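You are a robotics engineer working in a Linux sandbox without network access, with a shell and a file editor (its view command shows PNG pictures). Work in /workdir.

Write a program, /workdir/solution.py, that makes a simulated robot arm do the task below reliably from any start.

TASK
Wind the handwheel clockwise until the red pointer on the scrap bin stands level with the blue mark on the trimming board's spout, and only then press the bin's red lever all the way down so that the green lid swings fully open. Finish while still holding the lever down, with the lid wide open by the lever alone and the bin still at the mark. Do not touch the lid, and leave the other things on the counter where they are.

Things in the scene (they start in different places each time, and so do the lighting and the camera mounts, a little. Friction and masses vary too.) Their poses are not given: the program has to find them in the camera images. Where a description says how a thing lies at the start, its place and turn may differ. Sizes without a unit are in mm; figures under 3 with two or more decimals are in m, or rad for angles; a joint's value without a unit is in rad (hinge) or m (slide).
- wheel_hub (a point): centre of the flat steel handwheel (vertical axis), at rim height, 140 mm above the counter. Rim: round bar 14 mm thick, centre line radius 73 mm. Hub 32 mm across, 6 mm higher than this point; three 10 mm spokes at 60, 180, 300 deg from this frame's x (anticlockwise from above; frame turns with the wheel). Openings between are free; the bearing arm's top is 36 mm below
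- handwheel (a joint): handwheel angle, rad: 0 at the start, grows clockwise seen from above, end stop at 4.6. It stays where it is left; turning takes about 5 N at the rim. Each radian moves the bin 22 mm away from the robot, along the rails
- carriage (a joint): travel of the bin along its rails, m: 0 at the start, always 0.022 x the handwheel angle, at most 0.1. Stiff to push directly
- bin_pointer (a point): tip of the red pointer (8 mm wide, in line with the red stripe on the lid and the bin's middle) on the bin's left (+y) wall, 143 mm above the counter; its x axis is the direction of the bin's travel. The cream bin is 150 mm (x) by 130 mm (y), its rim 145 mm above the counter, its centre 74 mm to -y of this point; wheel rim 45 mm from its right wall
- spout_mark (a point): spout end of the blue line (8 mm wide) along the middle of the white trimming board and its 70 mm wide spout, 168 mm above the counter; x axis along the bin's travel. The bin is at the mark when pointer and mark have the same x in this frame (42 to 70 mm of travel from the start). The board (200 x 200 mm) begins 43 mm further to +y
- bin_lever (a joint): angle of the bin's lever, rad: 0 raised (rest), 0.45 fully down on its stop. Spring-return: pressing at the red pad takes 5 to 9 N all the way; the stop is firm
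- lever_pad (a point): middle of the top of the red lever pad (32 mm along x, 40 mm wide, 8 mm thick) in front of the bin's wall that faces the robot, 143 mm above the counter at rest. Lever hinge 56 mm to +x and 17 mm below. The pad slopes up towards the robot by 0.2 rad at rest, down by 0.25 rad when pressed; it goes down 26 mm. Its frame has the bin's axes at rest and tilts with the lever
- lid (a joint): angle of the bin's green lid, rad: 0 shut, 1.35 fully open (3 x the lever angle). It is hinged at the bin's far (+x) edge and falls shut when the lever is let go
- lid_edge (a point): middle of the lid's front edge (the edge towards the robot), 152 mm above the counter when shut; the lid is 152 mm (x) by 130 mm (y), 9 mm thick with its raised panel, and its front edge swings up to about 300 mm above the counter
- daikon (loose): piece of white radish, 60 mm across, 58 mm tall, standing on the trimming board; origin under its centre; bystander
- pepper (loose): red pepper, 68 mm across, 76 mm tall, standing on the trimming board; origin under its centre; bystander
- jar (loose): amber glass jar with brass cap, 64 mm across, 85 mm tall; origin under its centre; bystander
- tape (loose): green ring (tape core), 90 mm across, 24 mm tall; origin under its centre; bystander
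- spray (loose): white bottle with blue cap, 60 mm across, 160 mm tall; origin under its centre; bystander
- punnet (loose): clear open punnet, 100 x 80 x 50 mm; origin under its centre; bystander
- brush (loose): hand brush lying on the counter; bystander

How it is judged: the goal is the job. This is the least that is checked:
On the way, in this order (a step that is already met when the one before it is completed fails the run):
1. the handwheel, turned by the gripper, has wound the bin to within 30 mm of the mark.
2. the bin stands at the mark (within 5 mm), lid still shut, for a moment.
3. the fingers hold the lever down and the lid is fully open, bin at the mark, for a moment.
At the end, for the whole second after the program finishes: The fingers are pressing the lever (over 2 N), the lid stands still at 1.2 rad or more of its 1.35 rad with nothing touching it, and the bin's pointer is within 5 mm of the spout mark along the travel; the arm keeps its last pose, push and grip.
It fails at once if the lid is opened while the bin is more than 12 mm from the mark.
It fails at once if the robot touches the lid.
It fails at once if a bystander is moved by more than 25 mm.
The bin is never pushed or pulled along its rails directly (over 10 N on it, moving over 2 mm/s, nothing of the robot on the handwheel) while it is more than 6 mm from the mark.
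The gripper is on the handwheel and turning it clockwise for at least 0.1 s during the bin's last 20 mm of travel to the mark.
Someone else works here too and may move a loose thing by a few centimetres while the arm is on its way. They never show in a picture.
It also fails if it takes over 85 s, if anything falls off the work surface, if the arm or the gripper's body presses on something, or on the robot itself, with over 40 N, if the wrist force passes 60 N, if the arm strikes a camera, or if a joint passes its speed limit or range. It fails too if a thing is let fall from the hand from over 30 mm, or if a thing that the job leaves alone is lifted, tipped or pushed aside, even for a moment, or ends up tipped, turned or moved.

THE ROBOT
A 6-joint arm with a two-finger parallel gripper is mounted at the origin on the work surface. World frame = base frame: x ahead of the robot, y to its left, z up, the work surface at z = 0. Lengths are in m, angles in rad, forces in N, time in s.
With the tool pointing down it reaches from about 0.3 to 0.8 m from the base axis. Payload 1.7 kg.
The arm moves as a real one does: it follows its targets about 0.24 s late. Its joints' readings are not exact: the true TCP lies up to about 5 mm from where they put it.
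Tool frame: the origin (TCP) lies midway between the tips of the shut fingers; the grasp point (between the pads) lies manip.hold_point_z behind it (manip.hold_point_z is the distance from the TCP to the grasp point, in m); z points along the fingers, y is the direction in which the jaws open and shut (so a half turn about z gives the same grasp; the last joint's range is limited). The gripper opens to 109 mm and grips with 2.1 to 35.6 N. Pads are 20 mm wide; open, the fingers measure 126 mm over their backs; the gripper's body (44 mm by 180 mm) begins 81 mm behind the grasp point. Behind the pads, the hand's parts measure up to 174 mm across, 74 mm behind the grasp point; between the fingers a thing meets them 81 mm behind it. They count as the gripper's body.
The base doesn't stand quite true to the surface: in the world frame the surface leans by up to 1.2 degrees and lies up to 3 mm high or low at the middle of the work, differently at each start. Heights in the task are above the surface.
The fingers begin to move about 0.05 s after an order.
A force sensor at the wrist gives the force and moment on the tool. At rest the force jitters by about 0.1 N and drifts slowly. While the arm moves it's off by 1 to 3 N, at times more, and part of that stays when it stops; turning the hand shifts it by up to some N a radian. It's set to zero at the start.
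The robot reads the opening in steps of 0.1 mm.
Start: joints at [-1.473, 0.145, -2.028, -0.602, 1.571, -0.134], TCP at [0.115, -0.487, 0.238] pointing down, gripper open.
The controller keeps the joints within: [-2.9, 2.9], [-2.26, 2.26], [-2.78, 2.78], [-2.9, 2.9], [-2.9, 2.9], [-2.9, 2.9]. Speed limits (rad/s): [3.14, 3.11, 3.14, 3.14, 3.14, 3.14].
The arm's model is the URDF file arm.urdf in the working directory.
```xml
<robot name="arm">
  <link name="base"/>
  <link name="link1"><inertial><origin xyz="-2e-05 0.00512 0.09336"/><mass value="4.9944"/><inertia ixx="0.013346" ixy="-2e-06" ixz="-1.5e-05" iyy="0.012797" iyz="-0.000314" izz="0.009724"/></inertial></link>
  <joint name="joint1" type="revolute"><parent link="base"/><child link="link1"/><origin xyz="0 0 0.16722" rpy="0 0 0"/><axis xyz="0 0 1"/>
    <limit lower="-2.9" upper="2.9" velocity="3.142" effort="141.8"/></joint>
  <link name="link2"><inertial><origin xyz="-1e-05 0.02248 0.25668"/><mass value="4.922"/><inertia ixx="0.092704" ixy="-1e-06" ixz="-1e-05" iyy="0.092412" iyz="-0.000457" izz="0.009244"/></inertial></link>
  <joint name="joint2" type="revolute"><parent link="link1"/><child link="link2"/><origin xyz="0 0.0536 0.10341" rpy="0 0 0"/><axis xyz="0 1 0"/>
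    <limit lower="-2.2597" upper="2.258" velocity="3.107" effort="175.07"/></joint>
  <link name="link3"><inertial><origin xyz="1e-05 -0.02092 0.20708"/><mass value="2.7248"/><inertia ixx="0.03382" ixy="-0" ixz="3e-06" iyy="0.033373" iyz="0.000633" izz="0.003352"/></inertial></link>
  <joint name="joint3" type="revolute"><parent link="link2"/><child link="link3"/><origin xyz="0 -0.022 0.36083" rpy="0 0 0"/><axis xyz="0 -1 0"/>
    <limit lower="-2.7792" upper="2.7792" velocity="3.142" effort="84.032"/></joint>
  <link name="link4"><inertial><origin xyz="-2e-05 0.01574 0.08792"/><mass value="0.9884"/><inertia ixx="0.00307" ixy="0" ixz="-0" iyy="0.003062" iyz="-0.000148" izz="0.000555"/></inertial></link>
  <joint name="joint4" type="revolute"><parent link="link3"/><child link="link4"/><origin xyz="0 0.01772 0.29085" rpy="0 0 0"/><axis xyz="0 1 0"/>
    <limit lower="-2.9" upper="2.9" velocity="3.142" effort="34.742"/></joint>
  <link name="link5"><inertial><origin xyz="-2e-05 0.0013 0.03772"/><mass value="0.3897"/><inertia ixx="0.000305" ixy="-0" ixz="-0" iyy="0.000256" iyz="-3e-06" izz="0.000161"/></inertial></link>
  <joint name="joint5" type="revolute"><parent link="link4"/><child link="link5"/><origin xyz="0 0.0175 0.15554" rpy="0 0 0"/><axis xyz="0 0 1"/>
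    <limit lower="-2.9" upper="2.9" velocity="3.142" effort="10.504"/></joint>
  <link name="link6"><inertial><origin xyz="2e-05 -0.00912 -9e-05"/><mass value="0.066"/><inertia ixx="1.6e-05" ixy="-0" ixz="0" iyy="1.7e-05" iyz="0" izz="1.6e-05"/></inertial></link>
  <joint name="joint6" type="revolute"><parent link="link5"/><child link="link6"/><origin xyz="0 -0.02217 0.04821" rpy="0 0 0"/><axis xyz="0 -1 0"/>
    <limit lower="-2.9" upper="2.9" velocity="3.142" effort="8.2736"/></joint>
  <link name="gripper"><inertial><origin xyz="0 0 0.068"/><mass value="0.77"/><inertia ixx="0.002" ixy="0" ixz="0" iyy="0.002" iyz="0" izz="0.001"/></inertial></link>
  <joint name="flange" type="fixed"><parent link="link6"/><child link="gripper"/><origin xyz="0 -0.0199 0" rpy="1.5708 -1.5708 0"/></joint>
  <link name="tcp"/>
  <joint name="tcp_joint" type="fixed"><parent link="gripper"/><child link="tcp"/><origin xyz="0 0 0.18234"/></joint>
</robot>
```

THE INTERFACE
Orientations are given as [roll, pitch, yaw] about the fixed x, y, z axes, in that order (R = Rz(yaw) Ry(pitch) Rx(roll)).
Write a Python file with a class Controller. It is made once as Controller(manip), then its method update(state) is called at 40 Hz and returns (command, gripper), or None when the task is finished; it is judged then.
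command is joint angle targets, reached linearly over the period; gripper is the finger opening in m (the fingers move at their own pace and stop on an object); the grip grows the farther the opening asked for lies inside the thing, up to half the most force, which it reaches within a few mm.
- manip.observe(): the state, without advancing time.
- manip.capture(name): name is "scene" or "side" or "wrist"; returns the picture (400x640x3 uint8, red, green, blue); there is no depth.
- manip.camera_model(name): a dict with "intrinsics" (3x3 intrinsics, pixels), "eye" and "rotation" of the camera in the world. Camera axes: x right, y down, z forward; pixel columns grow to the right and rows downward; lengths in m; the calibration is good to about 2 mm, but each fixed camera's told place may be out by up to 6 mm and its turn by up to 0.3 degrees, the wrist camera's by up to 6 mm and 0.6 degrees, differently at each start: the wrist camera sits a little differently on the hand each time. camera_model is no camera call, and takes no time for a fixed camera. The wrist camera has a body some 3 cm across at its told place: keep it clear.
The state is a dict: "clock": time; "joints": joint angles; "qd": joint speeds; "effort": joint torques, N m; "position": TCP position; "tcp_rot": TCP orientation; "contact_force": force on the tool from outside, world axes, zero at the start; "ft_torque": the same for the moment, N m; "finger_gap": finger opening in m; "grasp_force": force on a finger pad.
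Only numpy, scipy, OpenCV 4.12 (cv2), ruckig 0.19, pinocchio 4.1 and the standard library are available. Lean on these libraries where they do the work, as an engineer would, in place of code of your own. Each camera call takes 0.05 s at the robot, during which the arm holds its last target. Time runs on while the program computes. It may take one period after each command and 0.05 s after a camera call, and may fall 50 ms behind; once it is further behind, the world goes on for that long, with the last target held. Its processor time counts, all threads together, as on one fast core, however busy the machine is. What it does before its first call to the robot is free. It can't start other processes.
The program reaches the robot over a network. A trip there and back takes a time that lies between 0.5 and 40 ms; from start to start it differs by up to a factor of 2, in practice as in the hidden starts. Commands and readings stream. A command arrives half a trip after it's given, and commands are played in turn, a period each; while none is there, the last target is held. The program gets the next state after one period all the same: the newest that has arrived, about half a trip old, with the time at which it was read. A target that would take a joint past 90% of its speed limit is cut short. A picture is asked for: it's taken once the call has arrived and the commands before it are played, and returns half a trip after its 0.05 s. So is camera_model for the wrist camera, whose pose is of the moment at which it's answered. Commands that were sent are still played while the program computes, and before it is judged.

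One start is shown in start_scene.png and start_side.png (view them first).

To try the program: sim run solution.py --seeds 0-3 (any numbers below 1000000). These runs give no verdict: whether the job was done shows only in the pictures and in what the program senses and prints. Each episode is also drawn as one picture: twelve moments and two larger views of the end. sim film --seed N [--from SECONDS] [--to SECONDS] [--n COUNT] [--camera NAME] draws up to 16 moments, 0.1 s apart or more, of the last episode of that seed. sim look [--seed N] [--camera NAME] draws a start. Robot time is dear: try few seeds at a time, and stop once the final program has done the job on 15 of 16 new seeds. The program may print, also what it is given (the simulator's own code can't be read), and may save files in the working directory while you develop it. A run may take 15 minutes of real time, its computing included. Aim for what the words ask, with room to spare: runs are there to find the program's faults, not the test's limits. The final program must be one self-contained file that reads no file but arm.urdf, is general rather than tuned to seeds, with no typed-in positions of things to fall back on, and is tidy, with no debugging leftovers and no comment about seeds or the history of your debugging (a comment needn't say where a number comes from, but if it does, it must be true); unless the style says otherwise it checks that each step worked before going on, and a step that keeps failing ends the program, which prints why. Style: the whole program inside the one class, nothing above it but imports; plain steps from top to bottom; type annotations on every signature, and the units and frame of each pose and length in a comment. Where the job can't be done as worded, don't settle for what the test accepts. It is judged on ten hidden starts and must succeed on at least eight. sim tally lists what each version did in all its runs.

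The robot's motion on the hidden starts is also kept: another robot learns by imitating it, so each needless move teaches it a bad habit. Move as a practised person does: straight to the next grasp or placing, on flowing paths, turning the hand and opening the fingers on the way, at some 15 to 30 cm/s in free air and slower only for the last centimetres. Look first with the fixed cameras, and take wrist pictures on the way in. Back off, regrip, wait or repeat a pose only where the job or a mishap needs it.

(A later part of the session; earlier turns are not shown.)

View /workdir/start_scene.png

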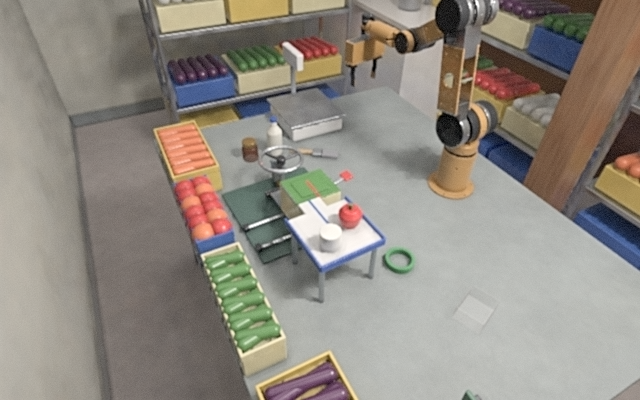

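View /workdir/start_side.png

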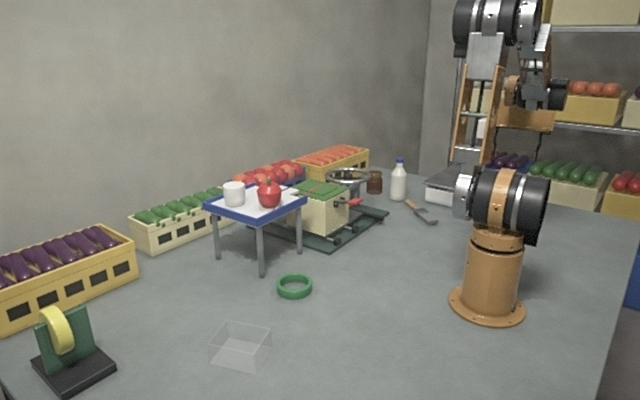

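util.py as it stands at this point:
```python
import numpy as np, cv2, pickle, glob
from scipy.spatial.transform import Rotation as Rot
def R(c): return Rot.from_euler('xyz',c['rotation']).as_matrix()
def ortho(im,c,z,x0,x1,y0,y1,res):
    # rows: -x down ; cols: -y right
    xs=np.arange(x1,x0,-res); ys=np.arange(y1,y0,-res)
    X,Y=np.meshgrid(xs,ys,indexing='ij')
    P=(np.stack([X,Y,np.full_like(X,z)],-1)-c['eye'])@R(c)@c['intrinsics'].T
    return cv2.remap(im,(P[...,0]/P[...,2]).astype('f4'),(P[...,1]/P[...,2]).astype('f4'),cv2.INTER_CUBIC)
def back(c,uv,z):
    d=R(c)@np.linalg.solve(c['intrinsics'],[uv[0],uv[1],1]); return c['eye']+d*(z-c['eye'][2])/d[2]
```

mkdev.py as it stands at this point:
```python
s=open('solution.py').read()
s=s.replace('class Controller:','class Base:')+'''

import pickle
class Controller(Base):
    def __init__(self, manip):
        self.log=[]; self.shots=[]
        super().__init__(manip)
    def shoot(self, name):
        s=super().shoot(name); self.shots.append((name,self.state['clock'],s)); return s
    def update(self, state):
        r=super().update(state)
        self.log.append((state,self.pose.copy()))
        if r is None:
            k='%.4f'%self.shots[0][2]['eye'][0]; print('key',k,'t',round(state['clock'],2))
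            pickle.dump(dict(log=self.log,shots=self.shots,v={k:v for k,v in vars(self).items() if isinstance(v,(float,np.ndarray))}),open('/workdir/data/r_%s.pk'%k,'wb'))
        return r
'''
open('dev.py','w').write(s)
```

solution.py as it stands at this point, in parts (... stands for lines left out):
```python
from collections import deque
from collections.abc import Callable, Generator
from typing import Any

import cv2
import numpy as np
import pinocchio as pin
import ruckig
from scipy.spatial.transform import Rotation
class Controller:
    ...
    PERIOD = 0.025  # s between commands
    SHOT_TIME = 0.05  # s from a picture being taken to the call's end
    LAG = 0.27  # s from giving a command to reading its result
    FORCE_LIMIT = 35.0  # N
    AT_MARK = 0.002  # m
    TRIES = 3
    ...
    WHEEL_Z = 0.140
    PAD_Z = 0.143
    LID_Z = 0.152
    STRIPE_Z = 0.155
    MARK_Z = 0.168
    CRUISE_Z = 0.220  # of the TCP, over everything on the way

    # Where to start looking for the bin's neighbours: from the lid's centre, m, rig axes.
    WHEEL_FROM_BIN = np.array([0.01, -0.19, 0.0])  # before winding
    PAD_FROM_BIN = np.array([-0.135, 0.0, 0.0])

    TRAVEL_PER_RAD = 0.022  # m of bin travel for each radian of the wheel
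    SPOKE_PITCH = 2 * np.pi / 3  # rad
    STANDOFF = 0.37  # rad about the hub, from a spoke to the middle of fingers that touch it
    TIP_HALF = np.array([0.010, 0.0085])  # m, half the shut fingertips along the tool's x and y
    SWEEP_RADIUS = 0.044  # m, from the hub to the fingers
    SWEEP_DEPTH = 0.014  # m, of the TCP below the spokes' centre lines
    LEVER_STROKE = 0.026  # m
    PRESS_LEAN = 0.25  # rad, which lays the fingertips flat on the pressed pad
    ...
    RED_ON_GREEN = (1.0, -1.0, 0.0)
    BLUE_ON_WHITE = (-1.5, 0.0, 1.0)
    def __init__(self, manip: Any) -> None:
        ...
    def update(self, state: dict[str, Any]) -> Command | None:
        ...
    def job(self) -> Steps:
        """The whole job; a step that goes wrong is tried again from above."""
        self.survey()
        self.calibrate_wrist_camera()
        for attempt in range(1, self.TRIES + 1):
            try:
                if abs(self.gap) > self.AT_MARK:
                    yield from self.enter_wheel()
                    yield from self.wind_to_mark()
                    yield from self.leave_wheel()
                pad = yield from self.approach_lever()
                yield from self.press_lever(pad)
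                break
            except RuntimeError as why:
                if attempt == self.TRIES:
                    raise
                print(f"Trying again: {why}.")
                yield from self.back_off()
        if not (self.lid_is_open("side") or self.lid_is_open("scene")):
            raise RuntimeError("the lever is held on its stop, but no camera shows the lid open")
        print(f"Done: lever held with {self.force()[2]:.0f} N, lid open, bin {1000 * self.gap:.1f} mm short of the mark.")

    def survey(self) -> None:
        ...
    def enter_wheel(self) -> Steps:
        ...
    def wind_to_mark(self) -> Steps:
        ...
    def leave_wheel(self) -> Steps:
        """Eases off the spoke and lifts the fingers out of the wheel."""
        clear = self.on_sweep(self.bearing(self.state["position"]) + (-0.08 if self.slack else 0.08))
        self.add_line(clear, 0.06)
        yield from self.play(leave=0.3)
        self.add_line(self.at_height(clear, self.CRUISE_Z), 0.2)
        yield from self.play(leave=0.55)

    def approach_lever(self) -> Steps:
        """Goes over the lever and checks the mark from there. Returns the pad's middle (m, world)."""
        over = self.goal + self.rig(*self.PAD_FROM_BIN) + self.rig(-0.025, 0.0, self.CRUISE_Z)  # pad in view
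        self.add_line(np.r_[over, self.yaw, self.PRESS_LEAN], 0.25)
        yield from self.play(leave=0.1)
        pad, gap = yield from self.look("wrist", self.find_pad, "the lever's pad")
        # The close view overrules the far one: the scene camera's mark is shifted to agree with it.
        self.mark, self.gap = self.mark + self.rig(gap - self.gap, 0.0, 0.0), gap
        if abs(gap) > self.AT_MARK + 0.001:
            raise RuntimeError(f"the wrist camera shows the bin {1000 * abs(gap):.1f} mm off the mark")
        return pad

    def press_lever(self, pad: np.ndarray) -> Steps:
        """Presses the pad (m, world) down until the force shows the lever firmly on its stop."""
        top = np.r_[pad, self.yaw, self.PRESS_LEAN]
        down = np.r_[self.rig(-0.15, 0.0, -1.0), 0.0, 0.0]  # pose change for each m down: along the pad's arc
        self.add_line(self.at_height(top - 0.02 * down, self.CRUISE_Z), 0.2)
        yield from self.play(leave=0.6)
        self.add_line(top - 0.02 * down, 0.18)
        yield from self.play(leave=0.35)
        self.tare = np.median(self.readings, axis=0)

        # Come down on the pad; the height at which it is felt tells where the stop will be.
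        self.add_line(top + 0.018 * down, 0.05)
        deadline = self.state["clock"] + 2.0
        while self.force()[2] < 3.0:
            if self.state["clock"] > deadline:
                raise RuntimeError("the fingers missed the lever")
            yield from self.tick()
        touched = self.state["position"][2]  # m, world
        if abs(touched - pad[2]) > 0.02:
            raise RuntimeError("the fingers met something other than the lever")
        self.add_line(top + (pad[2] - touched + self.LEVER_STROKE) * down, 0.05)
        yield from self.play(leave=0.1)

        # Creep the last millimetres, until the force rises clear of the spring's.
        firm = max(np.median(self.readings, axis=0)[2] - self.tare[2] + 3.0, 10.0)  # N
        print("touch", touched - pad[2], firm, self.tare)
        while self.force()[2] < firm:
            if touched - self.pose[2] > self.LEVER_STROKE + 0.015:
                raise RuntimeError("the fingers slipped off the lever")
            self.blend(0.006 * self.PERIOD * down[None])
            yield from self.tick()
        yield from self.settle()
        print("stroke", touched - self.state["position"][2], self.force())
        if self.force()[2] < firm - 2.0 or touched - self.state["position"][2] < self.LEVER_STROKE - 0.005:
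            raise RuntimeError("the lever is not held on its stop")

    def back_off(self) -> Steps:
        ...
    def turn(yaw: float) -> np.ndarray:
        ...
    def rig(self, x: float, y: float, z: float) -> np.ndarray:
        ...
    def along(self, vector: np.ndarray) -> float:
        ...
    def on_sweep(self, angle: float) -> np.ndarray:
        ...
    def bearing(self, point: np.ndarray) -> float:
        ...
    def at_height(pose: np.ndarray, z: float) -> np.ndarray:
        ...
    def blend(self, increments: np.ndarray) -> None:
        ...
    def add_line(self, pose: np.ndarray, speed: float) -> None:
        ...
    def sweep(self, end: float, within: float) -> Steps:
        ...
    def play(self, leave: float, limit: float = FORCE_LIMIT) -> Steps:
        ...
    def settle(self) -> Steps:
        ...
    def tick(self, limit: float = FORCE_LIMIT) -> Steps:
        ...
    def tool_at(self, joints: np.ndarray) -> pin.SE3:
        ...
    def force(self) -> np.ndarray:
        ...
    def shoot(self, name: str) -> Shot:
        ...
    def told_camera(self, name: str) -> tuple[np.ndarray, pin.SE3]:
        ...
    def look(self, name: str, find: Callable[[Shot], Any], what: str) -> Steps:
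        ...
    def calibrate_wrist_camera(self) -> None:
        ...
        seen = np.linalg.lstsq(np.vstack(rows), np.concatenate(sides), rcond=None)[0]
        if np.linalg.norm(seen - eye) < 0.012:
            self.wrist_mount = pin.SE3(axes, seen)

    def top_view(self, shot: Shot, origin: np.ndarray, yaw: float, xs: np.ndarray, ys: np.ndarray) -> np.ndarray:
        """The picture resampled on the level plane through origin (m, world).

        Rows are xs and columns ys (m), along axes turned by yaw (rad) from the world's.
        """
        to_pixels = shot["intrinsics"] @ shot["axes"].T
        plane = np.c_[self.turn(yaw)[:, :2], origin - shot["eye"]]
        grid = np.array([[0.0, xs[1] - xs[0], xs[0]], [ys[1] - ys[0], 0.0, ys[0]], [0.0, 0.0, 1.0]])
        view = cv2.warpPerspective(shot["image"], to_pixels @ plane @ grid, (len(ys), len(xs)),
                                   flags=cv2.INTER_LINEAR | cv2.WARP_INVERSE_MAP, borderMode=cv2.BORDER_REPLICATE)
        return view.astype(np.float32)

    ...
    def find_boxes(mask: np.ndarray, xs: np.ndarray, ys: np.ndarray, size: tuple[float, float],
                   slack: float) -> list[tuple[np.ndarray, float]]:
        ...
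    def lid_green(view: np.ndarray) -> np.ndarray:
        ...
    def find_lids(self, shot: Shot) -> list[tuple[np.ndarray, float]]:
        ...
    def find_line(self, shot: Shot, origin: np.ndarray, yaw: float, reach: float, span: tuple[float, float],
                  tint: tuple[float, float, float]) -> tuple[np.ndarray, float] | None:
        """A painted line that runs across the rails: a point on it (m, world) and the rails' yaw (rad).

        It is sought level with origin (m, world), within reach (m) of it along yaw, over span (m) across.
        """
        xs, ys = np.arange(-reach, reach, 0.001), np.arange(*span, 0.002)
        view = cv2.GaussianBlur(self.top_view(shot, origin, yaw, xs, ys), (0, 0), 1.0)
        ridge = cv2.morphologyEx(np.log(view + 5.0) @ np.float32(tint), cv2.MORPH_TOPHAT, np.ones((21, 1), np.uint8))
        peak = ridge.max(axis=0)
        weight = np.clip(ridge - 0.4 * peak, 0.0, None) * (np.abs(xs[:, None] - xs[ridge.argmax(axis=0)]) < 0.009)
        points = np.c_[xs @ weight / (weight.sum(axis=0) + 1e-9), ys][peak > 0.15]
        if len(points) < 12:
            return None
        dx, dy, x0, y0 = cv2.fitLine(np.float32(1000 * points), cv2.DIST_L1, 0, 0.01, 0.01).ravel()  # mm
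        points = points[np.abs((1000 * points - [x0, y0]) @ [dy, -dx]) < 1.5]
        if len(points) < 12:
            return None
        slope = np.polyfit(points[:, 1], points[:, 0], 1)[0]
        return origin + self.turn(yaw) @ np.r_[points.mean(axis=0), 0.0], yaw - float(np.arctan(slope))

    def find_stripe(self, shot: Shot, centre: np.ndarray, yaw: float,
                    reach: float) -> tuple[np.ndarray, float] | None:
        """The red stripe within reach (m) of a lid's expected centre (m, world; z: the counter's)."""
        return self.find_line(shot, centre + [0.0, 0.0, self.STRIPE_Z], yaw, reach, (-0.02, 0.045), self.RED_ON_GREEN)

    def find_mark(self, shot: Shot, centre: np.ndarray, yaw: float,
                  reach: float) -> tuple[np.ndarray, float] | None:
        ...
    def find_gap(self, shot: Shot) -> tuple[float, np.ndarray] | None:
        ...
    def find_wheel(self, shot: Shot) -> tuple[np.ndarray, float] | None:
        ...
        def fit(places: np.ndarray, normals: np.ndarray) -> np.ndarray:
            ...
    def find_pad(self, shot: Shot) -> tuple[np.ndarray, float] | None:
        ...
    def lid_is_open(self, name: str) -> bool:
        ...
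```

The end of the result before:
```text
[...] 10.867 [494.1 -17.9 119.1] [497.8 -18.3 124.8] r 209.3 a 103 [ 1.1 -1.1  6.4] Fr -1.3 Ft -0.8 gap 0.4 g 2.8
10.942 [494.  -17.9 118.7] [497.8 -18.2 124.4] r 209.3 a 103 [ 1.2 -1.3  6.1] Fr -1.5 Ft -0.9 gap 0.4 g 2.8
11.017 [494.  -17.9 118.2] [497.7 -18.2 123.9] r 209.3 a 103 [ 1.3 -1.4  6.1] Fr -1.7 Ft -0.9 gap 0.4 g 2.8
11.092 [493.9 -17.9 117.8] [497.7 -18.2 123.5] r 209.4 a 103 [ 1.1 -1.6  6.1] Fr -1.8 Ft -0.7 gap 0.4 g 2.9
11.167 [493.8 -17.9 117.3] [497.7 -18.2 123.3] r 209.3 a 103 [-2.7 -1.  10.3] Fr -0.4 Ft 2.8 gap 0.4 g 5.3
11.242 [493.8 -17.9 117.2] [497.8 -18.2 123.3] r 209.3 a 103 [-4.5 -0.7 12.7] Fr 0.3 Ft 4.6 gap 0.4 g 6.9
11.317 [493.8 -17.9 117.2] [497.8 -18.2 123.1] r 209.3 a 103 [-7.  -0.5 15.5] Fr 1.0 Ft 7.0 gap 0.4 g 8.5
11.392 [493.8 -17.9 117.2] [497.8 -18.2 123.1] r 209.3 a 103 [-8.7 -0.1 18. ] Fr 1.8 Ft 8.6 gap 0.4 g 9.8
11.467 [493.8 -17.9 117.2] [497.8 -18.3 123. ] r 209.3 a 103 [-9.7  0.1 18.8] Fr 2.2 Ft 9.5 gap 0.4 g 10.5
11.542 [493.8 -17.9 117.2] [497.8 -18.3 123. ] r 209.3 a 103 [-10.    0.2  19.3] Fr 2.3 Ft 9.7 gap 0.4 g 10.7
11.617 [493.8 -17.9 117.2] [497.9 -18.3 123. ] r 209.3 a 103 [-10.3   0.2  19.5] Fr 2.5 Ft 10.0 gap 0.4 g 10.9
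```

```bash
cd /workdir; python3 - <<'E'
s=open('solution.py').read()
def rep(a,b):
    global s
    assert s.count(a)==1,a
    s=s.replace(a,b)
rep("""        self.add_line(clear, 0.06)
        yield from self.play(leave=0.3)
""","""        self.add_line(clear, 0.06)
""")
rep("""        over = self.goal + self.rig(*self.PAD_FROM_BIN) + self.rig(-0.025, 0.0, self.CRUISE_Z)  # pad in view
        self.add_line(np.r_[over, self.yaw""","""        short = self.rig(-0.005, -0.035, self.CRUISE_Z)  # m, world: from here the fingers do not hide the pad
        self.add_line(np.r_[self.goal + self.rig(*self.PAD_FROM_BIN) + short, self.yaw""")
rep("[-0.135, 0.0, 0.0]","[-0.14, 0.0, 0.0]")
rep("self.rig(-0.15, 0.0, -1.0)","self.rig(-0.12, 0.0, -1.0)")
rep("""        self.add_line(top + (pad[2] - touched + self.LEVER_STROKE) * down, 0.05)
""","""        depth = self.LEVER_STROKE + 0.004  # m; the arm gives a little under the lever's spring
        self.add_line(top + (pad[2] - touched + depth) * down, 0.05)
""")
rep("> self.LEVER_STROKE + 0.015:","> depth + 0.015:")
open('solution.py','w').write(s)
E
python3 mkdev.py; sim run dev.py --seeds 2-5,7 | grep -v drawn
```

```text
seed 2: ran (11.77 s, 0.05 s of it while the program computed)
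  peaks (forces smoothed over 0.04 s; joint_speed as a share of its limit): {'wrist_N': 23.94, 'joint_speed': 0.5}
  printed:
    wheel (1.5-8j) 1.008 0.6940277847529286 0.6806730923212768 59.07916899962006
    mid 0.010693034754274367 0.007843925486284986
    end 0.0007983899602635396
    pad (array([ 0.00510707, -0.00557366,  0.        ]), np.float64(-0.03123981169301099)) yaws -0.01790845472046962 -0.04235632748236118 wrist gap 0.0009421359968951752 pad-stripe [-0.13934681 -0.012      -0.012     ]
    touch 0.004199243156586346 10.557828730098919 [-0.3831122   0.53496288  0.61395798]
    stroke 0.027844767447402677 [-8.27980654 -0.90646146 21.20338286]
    open side 1.0
    Done: lever held with 21 N, lid open, bin 0.9 mm short of the mark.
    key 1.0216 t 10.4
seed 3: ran (11.56 s)
  peaks (forces smoothed over 0.04 s; joint_speed as a share of its limit): {'wrist_N': 22.54, 'joint_speed': 0.5}
  printed:
    wheel (-1.5+2.5j) 1.016 0.7109911433566113 0.7058462518152605 59.86077689374508
    mid 0.012035451973527843 -0.04585374933918995
    end 0.0007425284291011575
    pad (array([0.00309415, 0.00298679, 0.        ]), np.float64(-0.02221861981647658)) yaws -0.012801821550768602 -0.03613006366880084 wrist gap 0.0007144164921335946 pad-stripe [-0.1373945 -0.012     -0.012    ]
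    touch -0.0007018372719493904 10.0 [-1.21580456 -0.7613632  -0.07326416]
    stroke 0.028044256620240945 [-6.77780253  0.32378103 20.84103364]
    open side 1.0
    Done: lever held with 21 N, lid open, bin 0.7 mm short of the mark.
    key 1.0043 t 10.2
seed 4: ran (12.1 s)
  peaks (forces smoothed over 0.04 s; joint_speed as a share of its limit): {'wrist_N': 21.68, 'joint_speed': 0.5}
  printed:
    wheel (8+5.5j) 1.028 0.7681892041723776 0.7050800840101992 59.60687339799743
    mid 0.011069293352464333 0.005525336366112632
    end 0.0008536743045565011
    pad (array([0.00575, 0.00725, 0.     ]), np.float64(0.0)) yaws 0.005675399713761714 -0.04955688937456332 wrist gap -0.000735171227426036 pad-stripe [-0.13715255 -0.012      -0.012     ]
    touch 0.0011845686292270563 10.999536230967596 [ 0.91358404 -0.4532226   0.22683711]
    stroke 0.028312595361820694 [-7.39297317 -1.86682992 19.89468111]
    open side 1.0
    Done: lever held with 20 N, lid open, bin -0.7 mm short of the mark.
    key 1.0337 t 10.74
seed 5: ran (11.3 s)
  peaks (forces smoothed over 0.04 s; joint_speed as a share of its limit): {'wrist_N': 23.8, 'joint_speed': 0.5}
  printed:
    wheel 7.5j 1.0 0.6624996454560622 0.8664726614106887 58.404993713189
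    mid 0.010804420009188916 0.03694996160613728
    end 0.000524506609822329
    pad (array([0.00278093, 0.01043041, 0.        ]), np.float64(-0.045423141868500494)) yaws -0.026646353176565746 -0.0429356192418192 wrist gap 0.0008547971012222757 pad-stripe [-0.14114019 -0.012      -0.012     ]
    touch 0.006865157628823643 12.266905896308824 [-1.18154314 -1.7446998  -0.33013062]
    stroke 0.02752897023847395 [-8.98374365 -0.35357824 21.85195014]
    open side 1.0
    Done: lever held with 22 N, lid open, bin 0.9 mm short of the mark.
    key 1.0125 t 9.93
seed 7: ran (11.27 s)
  peaks (forces smoothed over 0.04 s; joint_speed as a share of its limit): {'wrist_N': 22.5, 'joint_speed': 0.5}
  printed:
    wheel (9.5+6j) 1.008 0.8141329333963879 0.7147226045115778 60.13447908856214
    mid 0.010773985300727115 0.005394509418868765
    end 0.0007657428379611408
    pad (array([0.00975, 0.0075 , 0.     ]), np.float64(0.0)) yaws -0.012117525018321806 -0.05128810272708979 wrist gap 0.0003231798377099969 pad-stripe [-0.14022537 -0.012      -0.012     ]
    touch 0.005249403348237092 10.529177673901044 [-1.42286343  0.54475865 -0.04287654]
    stroke 0.027672773293881098 [-7.13024224  1.80907757 21.23132689]
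    open side 0.9853658536585366
    Done: lever held with 21 N, lid open, bin 0.3 mm short of the mark.
    key 0.9908 t 9.91
5 run
```

```bash
cd /workdir; cat > v.py <<'E'
from util import *
import sys, solution
C=solution.Controller; c=C.__new__(C)
o=[]
for k in sys.argv[1:]:
    d=pickle.load(open(f'data/r_{k}.pk','rb')); vars(c).update(d['v'])
    s=[s for n,t,s in d['shots'] if n=='wrist'][-1]
    v=c.top_view(s,c.goal+[0,0,.168],c.yaw,np.arange(-.05,.05,.00025),np.arange(-.05,.2,.00025)).astype('u1')
    v[::40,::4]=0
    o.append(np.hstack([s['image'],v[::-1,::-1]]))
cv2.imwrite('/tmp/m.png',np.vstack(o)[:,:,::-1])
E
python3 v.py 1.0337 0.9908 1.0216 1.0125
```

View /tmp/m.png

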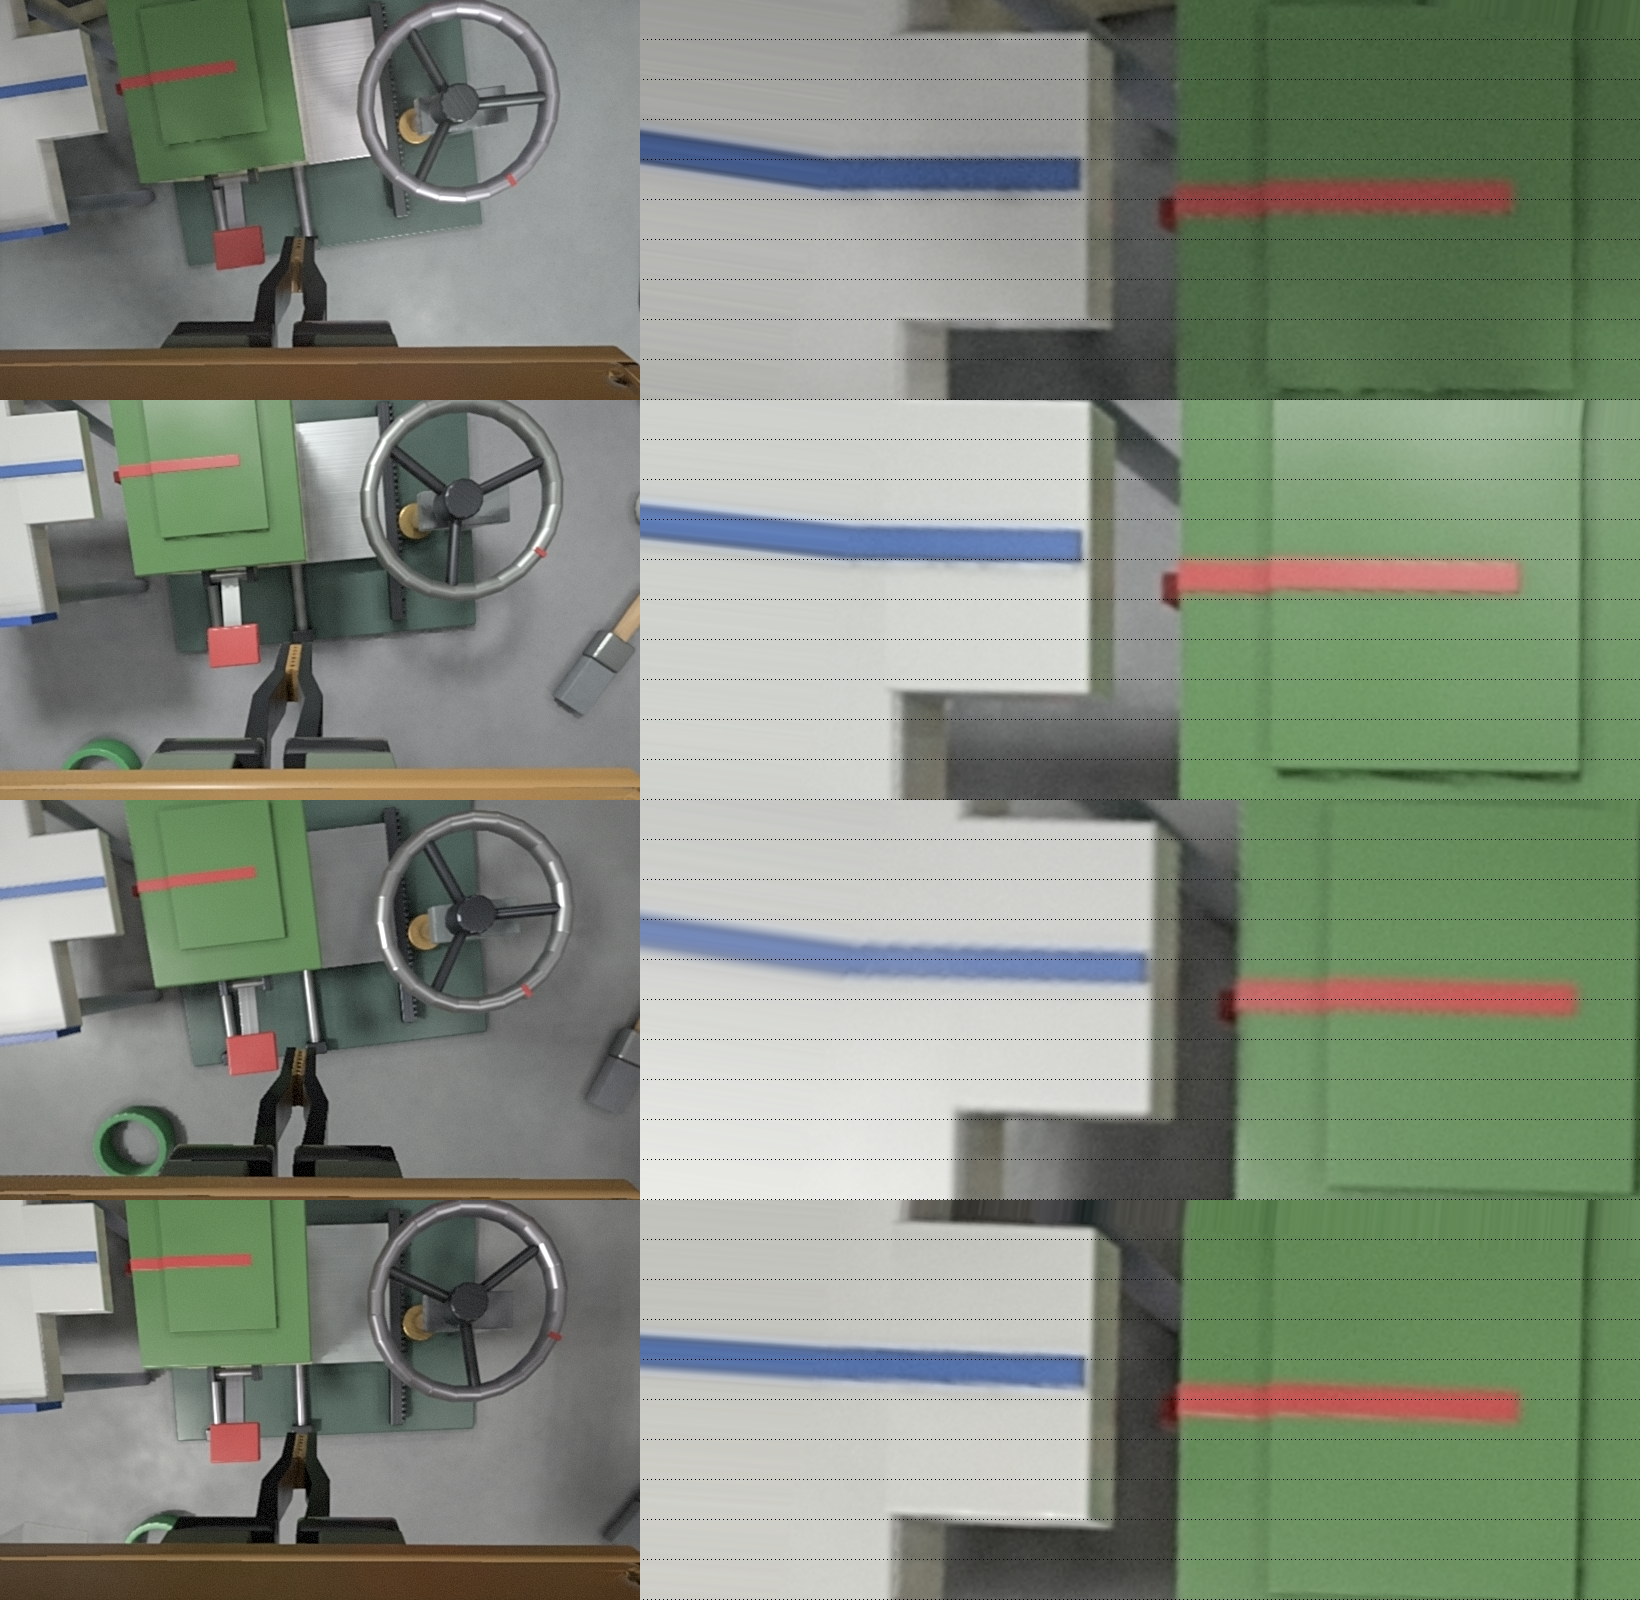

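```bash
cd /workdir; python3 - <<'E'
import re
s=open('solution.py').read()
def rep(a,b):
    global s
    assert s.count(a)==1,a
    s=s.replace(a,b)
rep("cv2.WARP_INVERSE_MAP, borderMode=cv2.BORDER_REPLICATE)","cv2.WARP_INVERSE_MAP)")
rep("along axes turned by yaw (rad) from the world's.\n","along axes turned by yaw (rad) from the world's.\n        What lies outside the picture is black.\n")
rep("""        view = cv2.GaussianBlur(self.top_view(shot, origin, yaw, xs, ys), (0, 0), 1.0)
        ridge = cv2.morphologyEx(np.log(view + 5.0) @ np.float32(tint), cv2.MORPH_TOPHAT, np.ones((21, 1), np.uint8))
""","""        view = self.top_view(shot, origin, yaw, xs, ys)
        in_picture = view.any(axis=2).all(axis=0)
        paint = np.log(cv2.GaussianBlur(view, (0, 0), 1.0) + 5.0) @ np.float32(tint)
        ridge = cv2.morphologyEx(paint, cv2.MORPH_TOPHAT, np.ones((21, 1), np.uint8))
""")
rep("[peak > 0.15]","[in_picture & (peak > 0.15)]")
rep("(-0.02, 0.045)","(-0.02, 0.038)")
s=re.sub(r'\n +print\("(mid|end|touch|stroke|wheel|no wrist gap|pad|open)".*','',s)
rep("""        print(f"Done: lever held with {self.force()[2]:.0f} N, lid open, bin {1000 * self.gap:.1f} mm short of the mark.")""",
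"""        print(f"Done: lever held with {self.force()[2]:.0f} N, lid open, "
              f"bin {1000 * abs(self.gap):.1f} mm from the mark.")""")
rep("from collections.abc import Callable, Generator","from collections.abc import Callable, Generator")
open('solution.py','w').write(s)

m=open('mkdev.py').read()
m=m.replace("    def update(self, state):","""    def look(self, name, find, what):
        r = yield from super().look(name, find, what)
        print('  %.2f'%self.state['clock'], what, '%.1f'%(1000*r[0]) if name=='scene' else (r[0].round(4), round(r[1],4)))
        return r
    def update(self, state):""")
open('mkdev.py','w').write(m)
E
cat > t2.py <<'E'
from util import *
import solution
C=solution.Controller; c=C.__new__(C)
for f in sorted(glob.glob('data/r_*')):
    d=pickle.load(open(f,'rb')); vars(c).update(d['v'])
    w=[s for n,t,s in d['shots'] if n=='wrist']; sc=[s for n,t,s in d['shots'] if n=='scene']
    g=c.find_pad(w[-1]); c.gap=9
    hub=c.hub.copy(); c.shoot=lambda n: sc[0]; c.survey(); g0=c.gap
    shut=c.lid_is_open('scene')
    c.shoot=lambda n: [s for m,t,s in d['shots'] if m=='side'][0]
    print(f,'start %.1f scene %.2f wrist %.2f'%(g0*1e3,c.find_gap(sc[-1])[0]*1e3,g[1]*1e3),(c.find_wheel(w[0])[0]-hub).round(4),shut,c.lid_is_open('side'))
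E
python3 t2.py; python3 mkdev.py
cat dev.py > fault.py; cat >> fault.py <<'E'

Dev=Controller
class Controller(Dev):
    n=0; m=0
    def find_gap(self, shot):
        r=super().find_gap(shot); self.n+=1
        return (r[0]+0.007,r[1]) if self.n==1 else r      # overshoot by 7 mm -> must wind back
    def find_pad(self, shot):
        r=super().find_pad(shot); self.m+=1
        if self.m==1: return r[0], r[1]+0.004            # false report -> back to the wheel
        if self.m==2: return r[0]+self.rig(0,0.04,0), 0.0 # miss the lever
        return r
Controller.TRIES=5
E
sim run fault.py --seeds 8
```

```text
data/r_0.9908.pk start 50.1 scene 0.82 wrist 1.09 [-0.  0.  0.] False True
data/r_1.0043.pk start 43.5 scene 0.82 wrist 0.65 [-0.0001 -0.      0.    ] False True
data/r_1.0062.pk start 65.5 scene 0.70 wrist 0.72 [-0.  0.  0.] False True
data/r_1.0125.pk start 43.8 scene 0.61 wrist 0.55 [ 0.0001 -0.0006 -0.001 ] False True
data/r_1.0216.pk start 58.2 scene 0.85 wrist 1.04 [-0.0001  0.      0.    ] False True
data/r_1.0219.pk start 70.4 scene 0.38 wrist 0.48 [0.0004 0.     0.    ] False True
data/r_1.0247.pk start 51.0 scene 0.61 wrist 0.55 [-0.0001 -0.      0.    ] False True
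data/r_1.0337.pk start 59.9 scene 0.91 wrist 0.54 [-0.0001  0.      0.    ] False True
seed 8: ran (1.59 s)
  peaks (forces smoothed over 0.04 s; joint_speed as a share of its limit): {'wrist_N': 0.07, 'joint_speed': 0.0}
  printed:
    Stopped: the scene camera does not show the bin and the mark.
    key 1.0459 t 0.01
1 run
```

```bash
cd /workdir; cat > t3.py <<'E'
from util import *
import solution,sys
C=solution.Controller; c=C.__new__(C)
d=pickle.load(open(f'data/r_{sys.argv[1]}.pk','rb')); s=d['shots'][0][2]
print(c.find_lids(s))
xs, ys = np.arange(0.25, 0.85, 0.002), np.arange(-0.5, 0.5, 0.002)
v=c.top_view(s,np.array([0,0,.152]),0,xs,ys); m=c.lid_green(v)
print(c.find_boxes(m,xs,ys,(.152,.13),.1))
for ce,yaw in c.find_lids(s): print(c.find_stripe(s,ce,yaw,.03),c.find_mark(s,ce+c.turn(yaw)@[.056,0,0],yaw,.04))
cv2.imwrite('/tmp/m.png',cv2.resize(np.vstack([v,np.dstack([m*255]*3)]).astype('u1'),None,fx=2,fy=2)[:,:,::-1])
E
python3 t3.py 1.0459
```

View /tmp/m.png

```text
[]
[]
```

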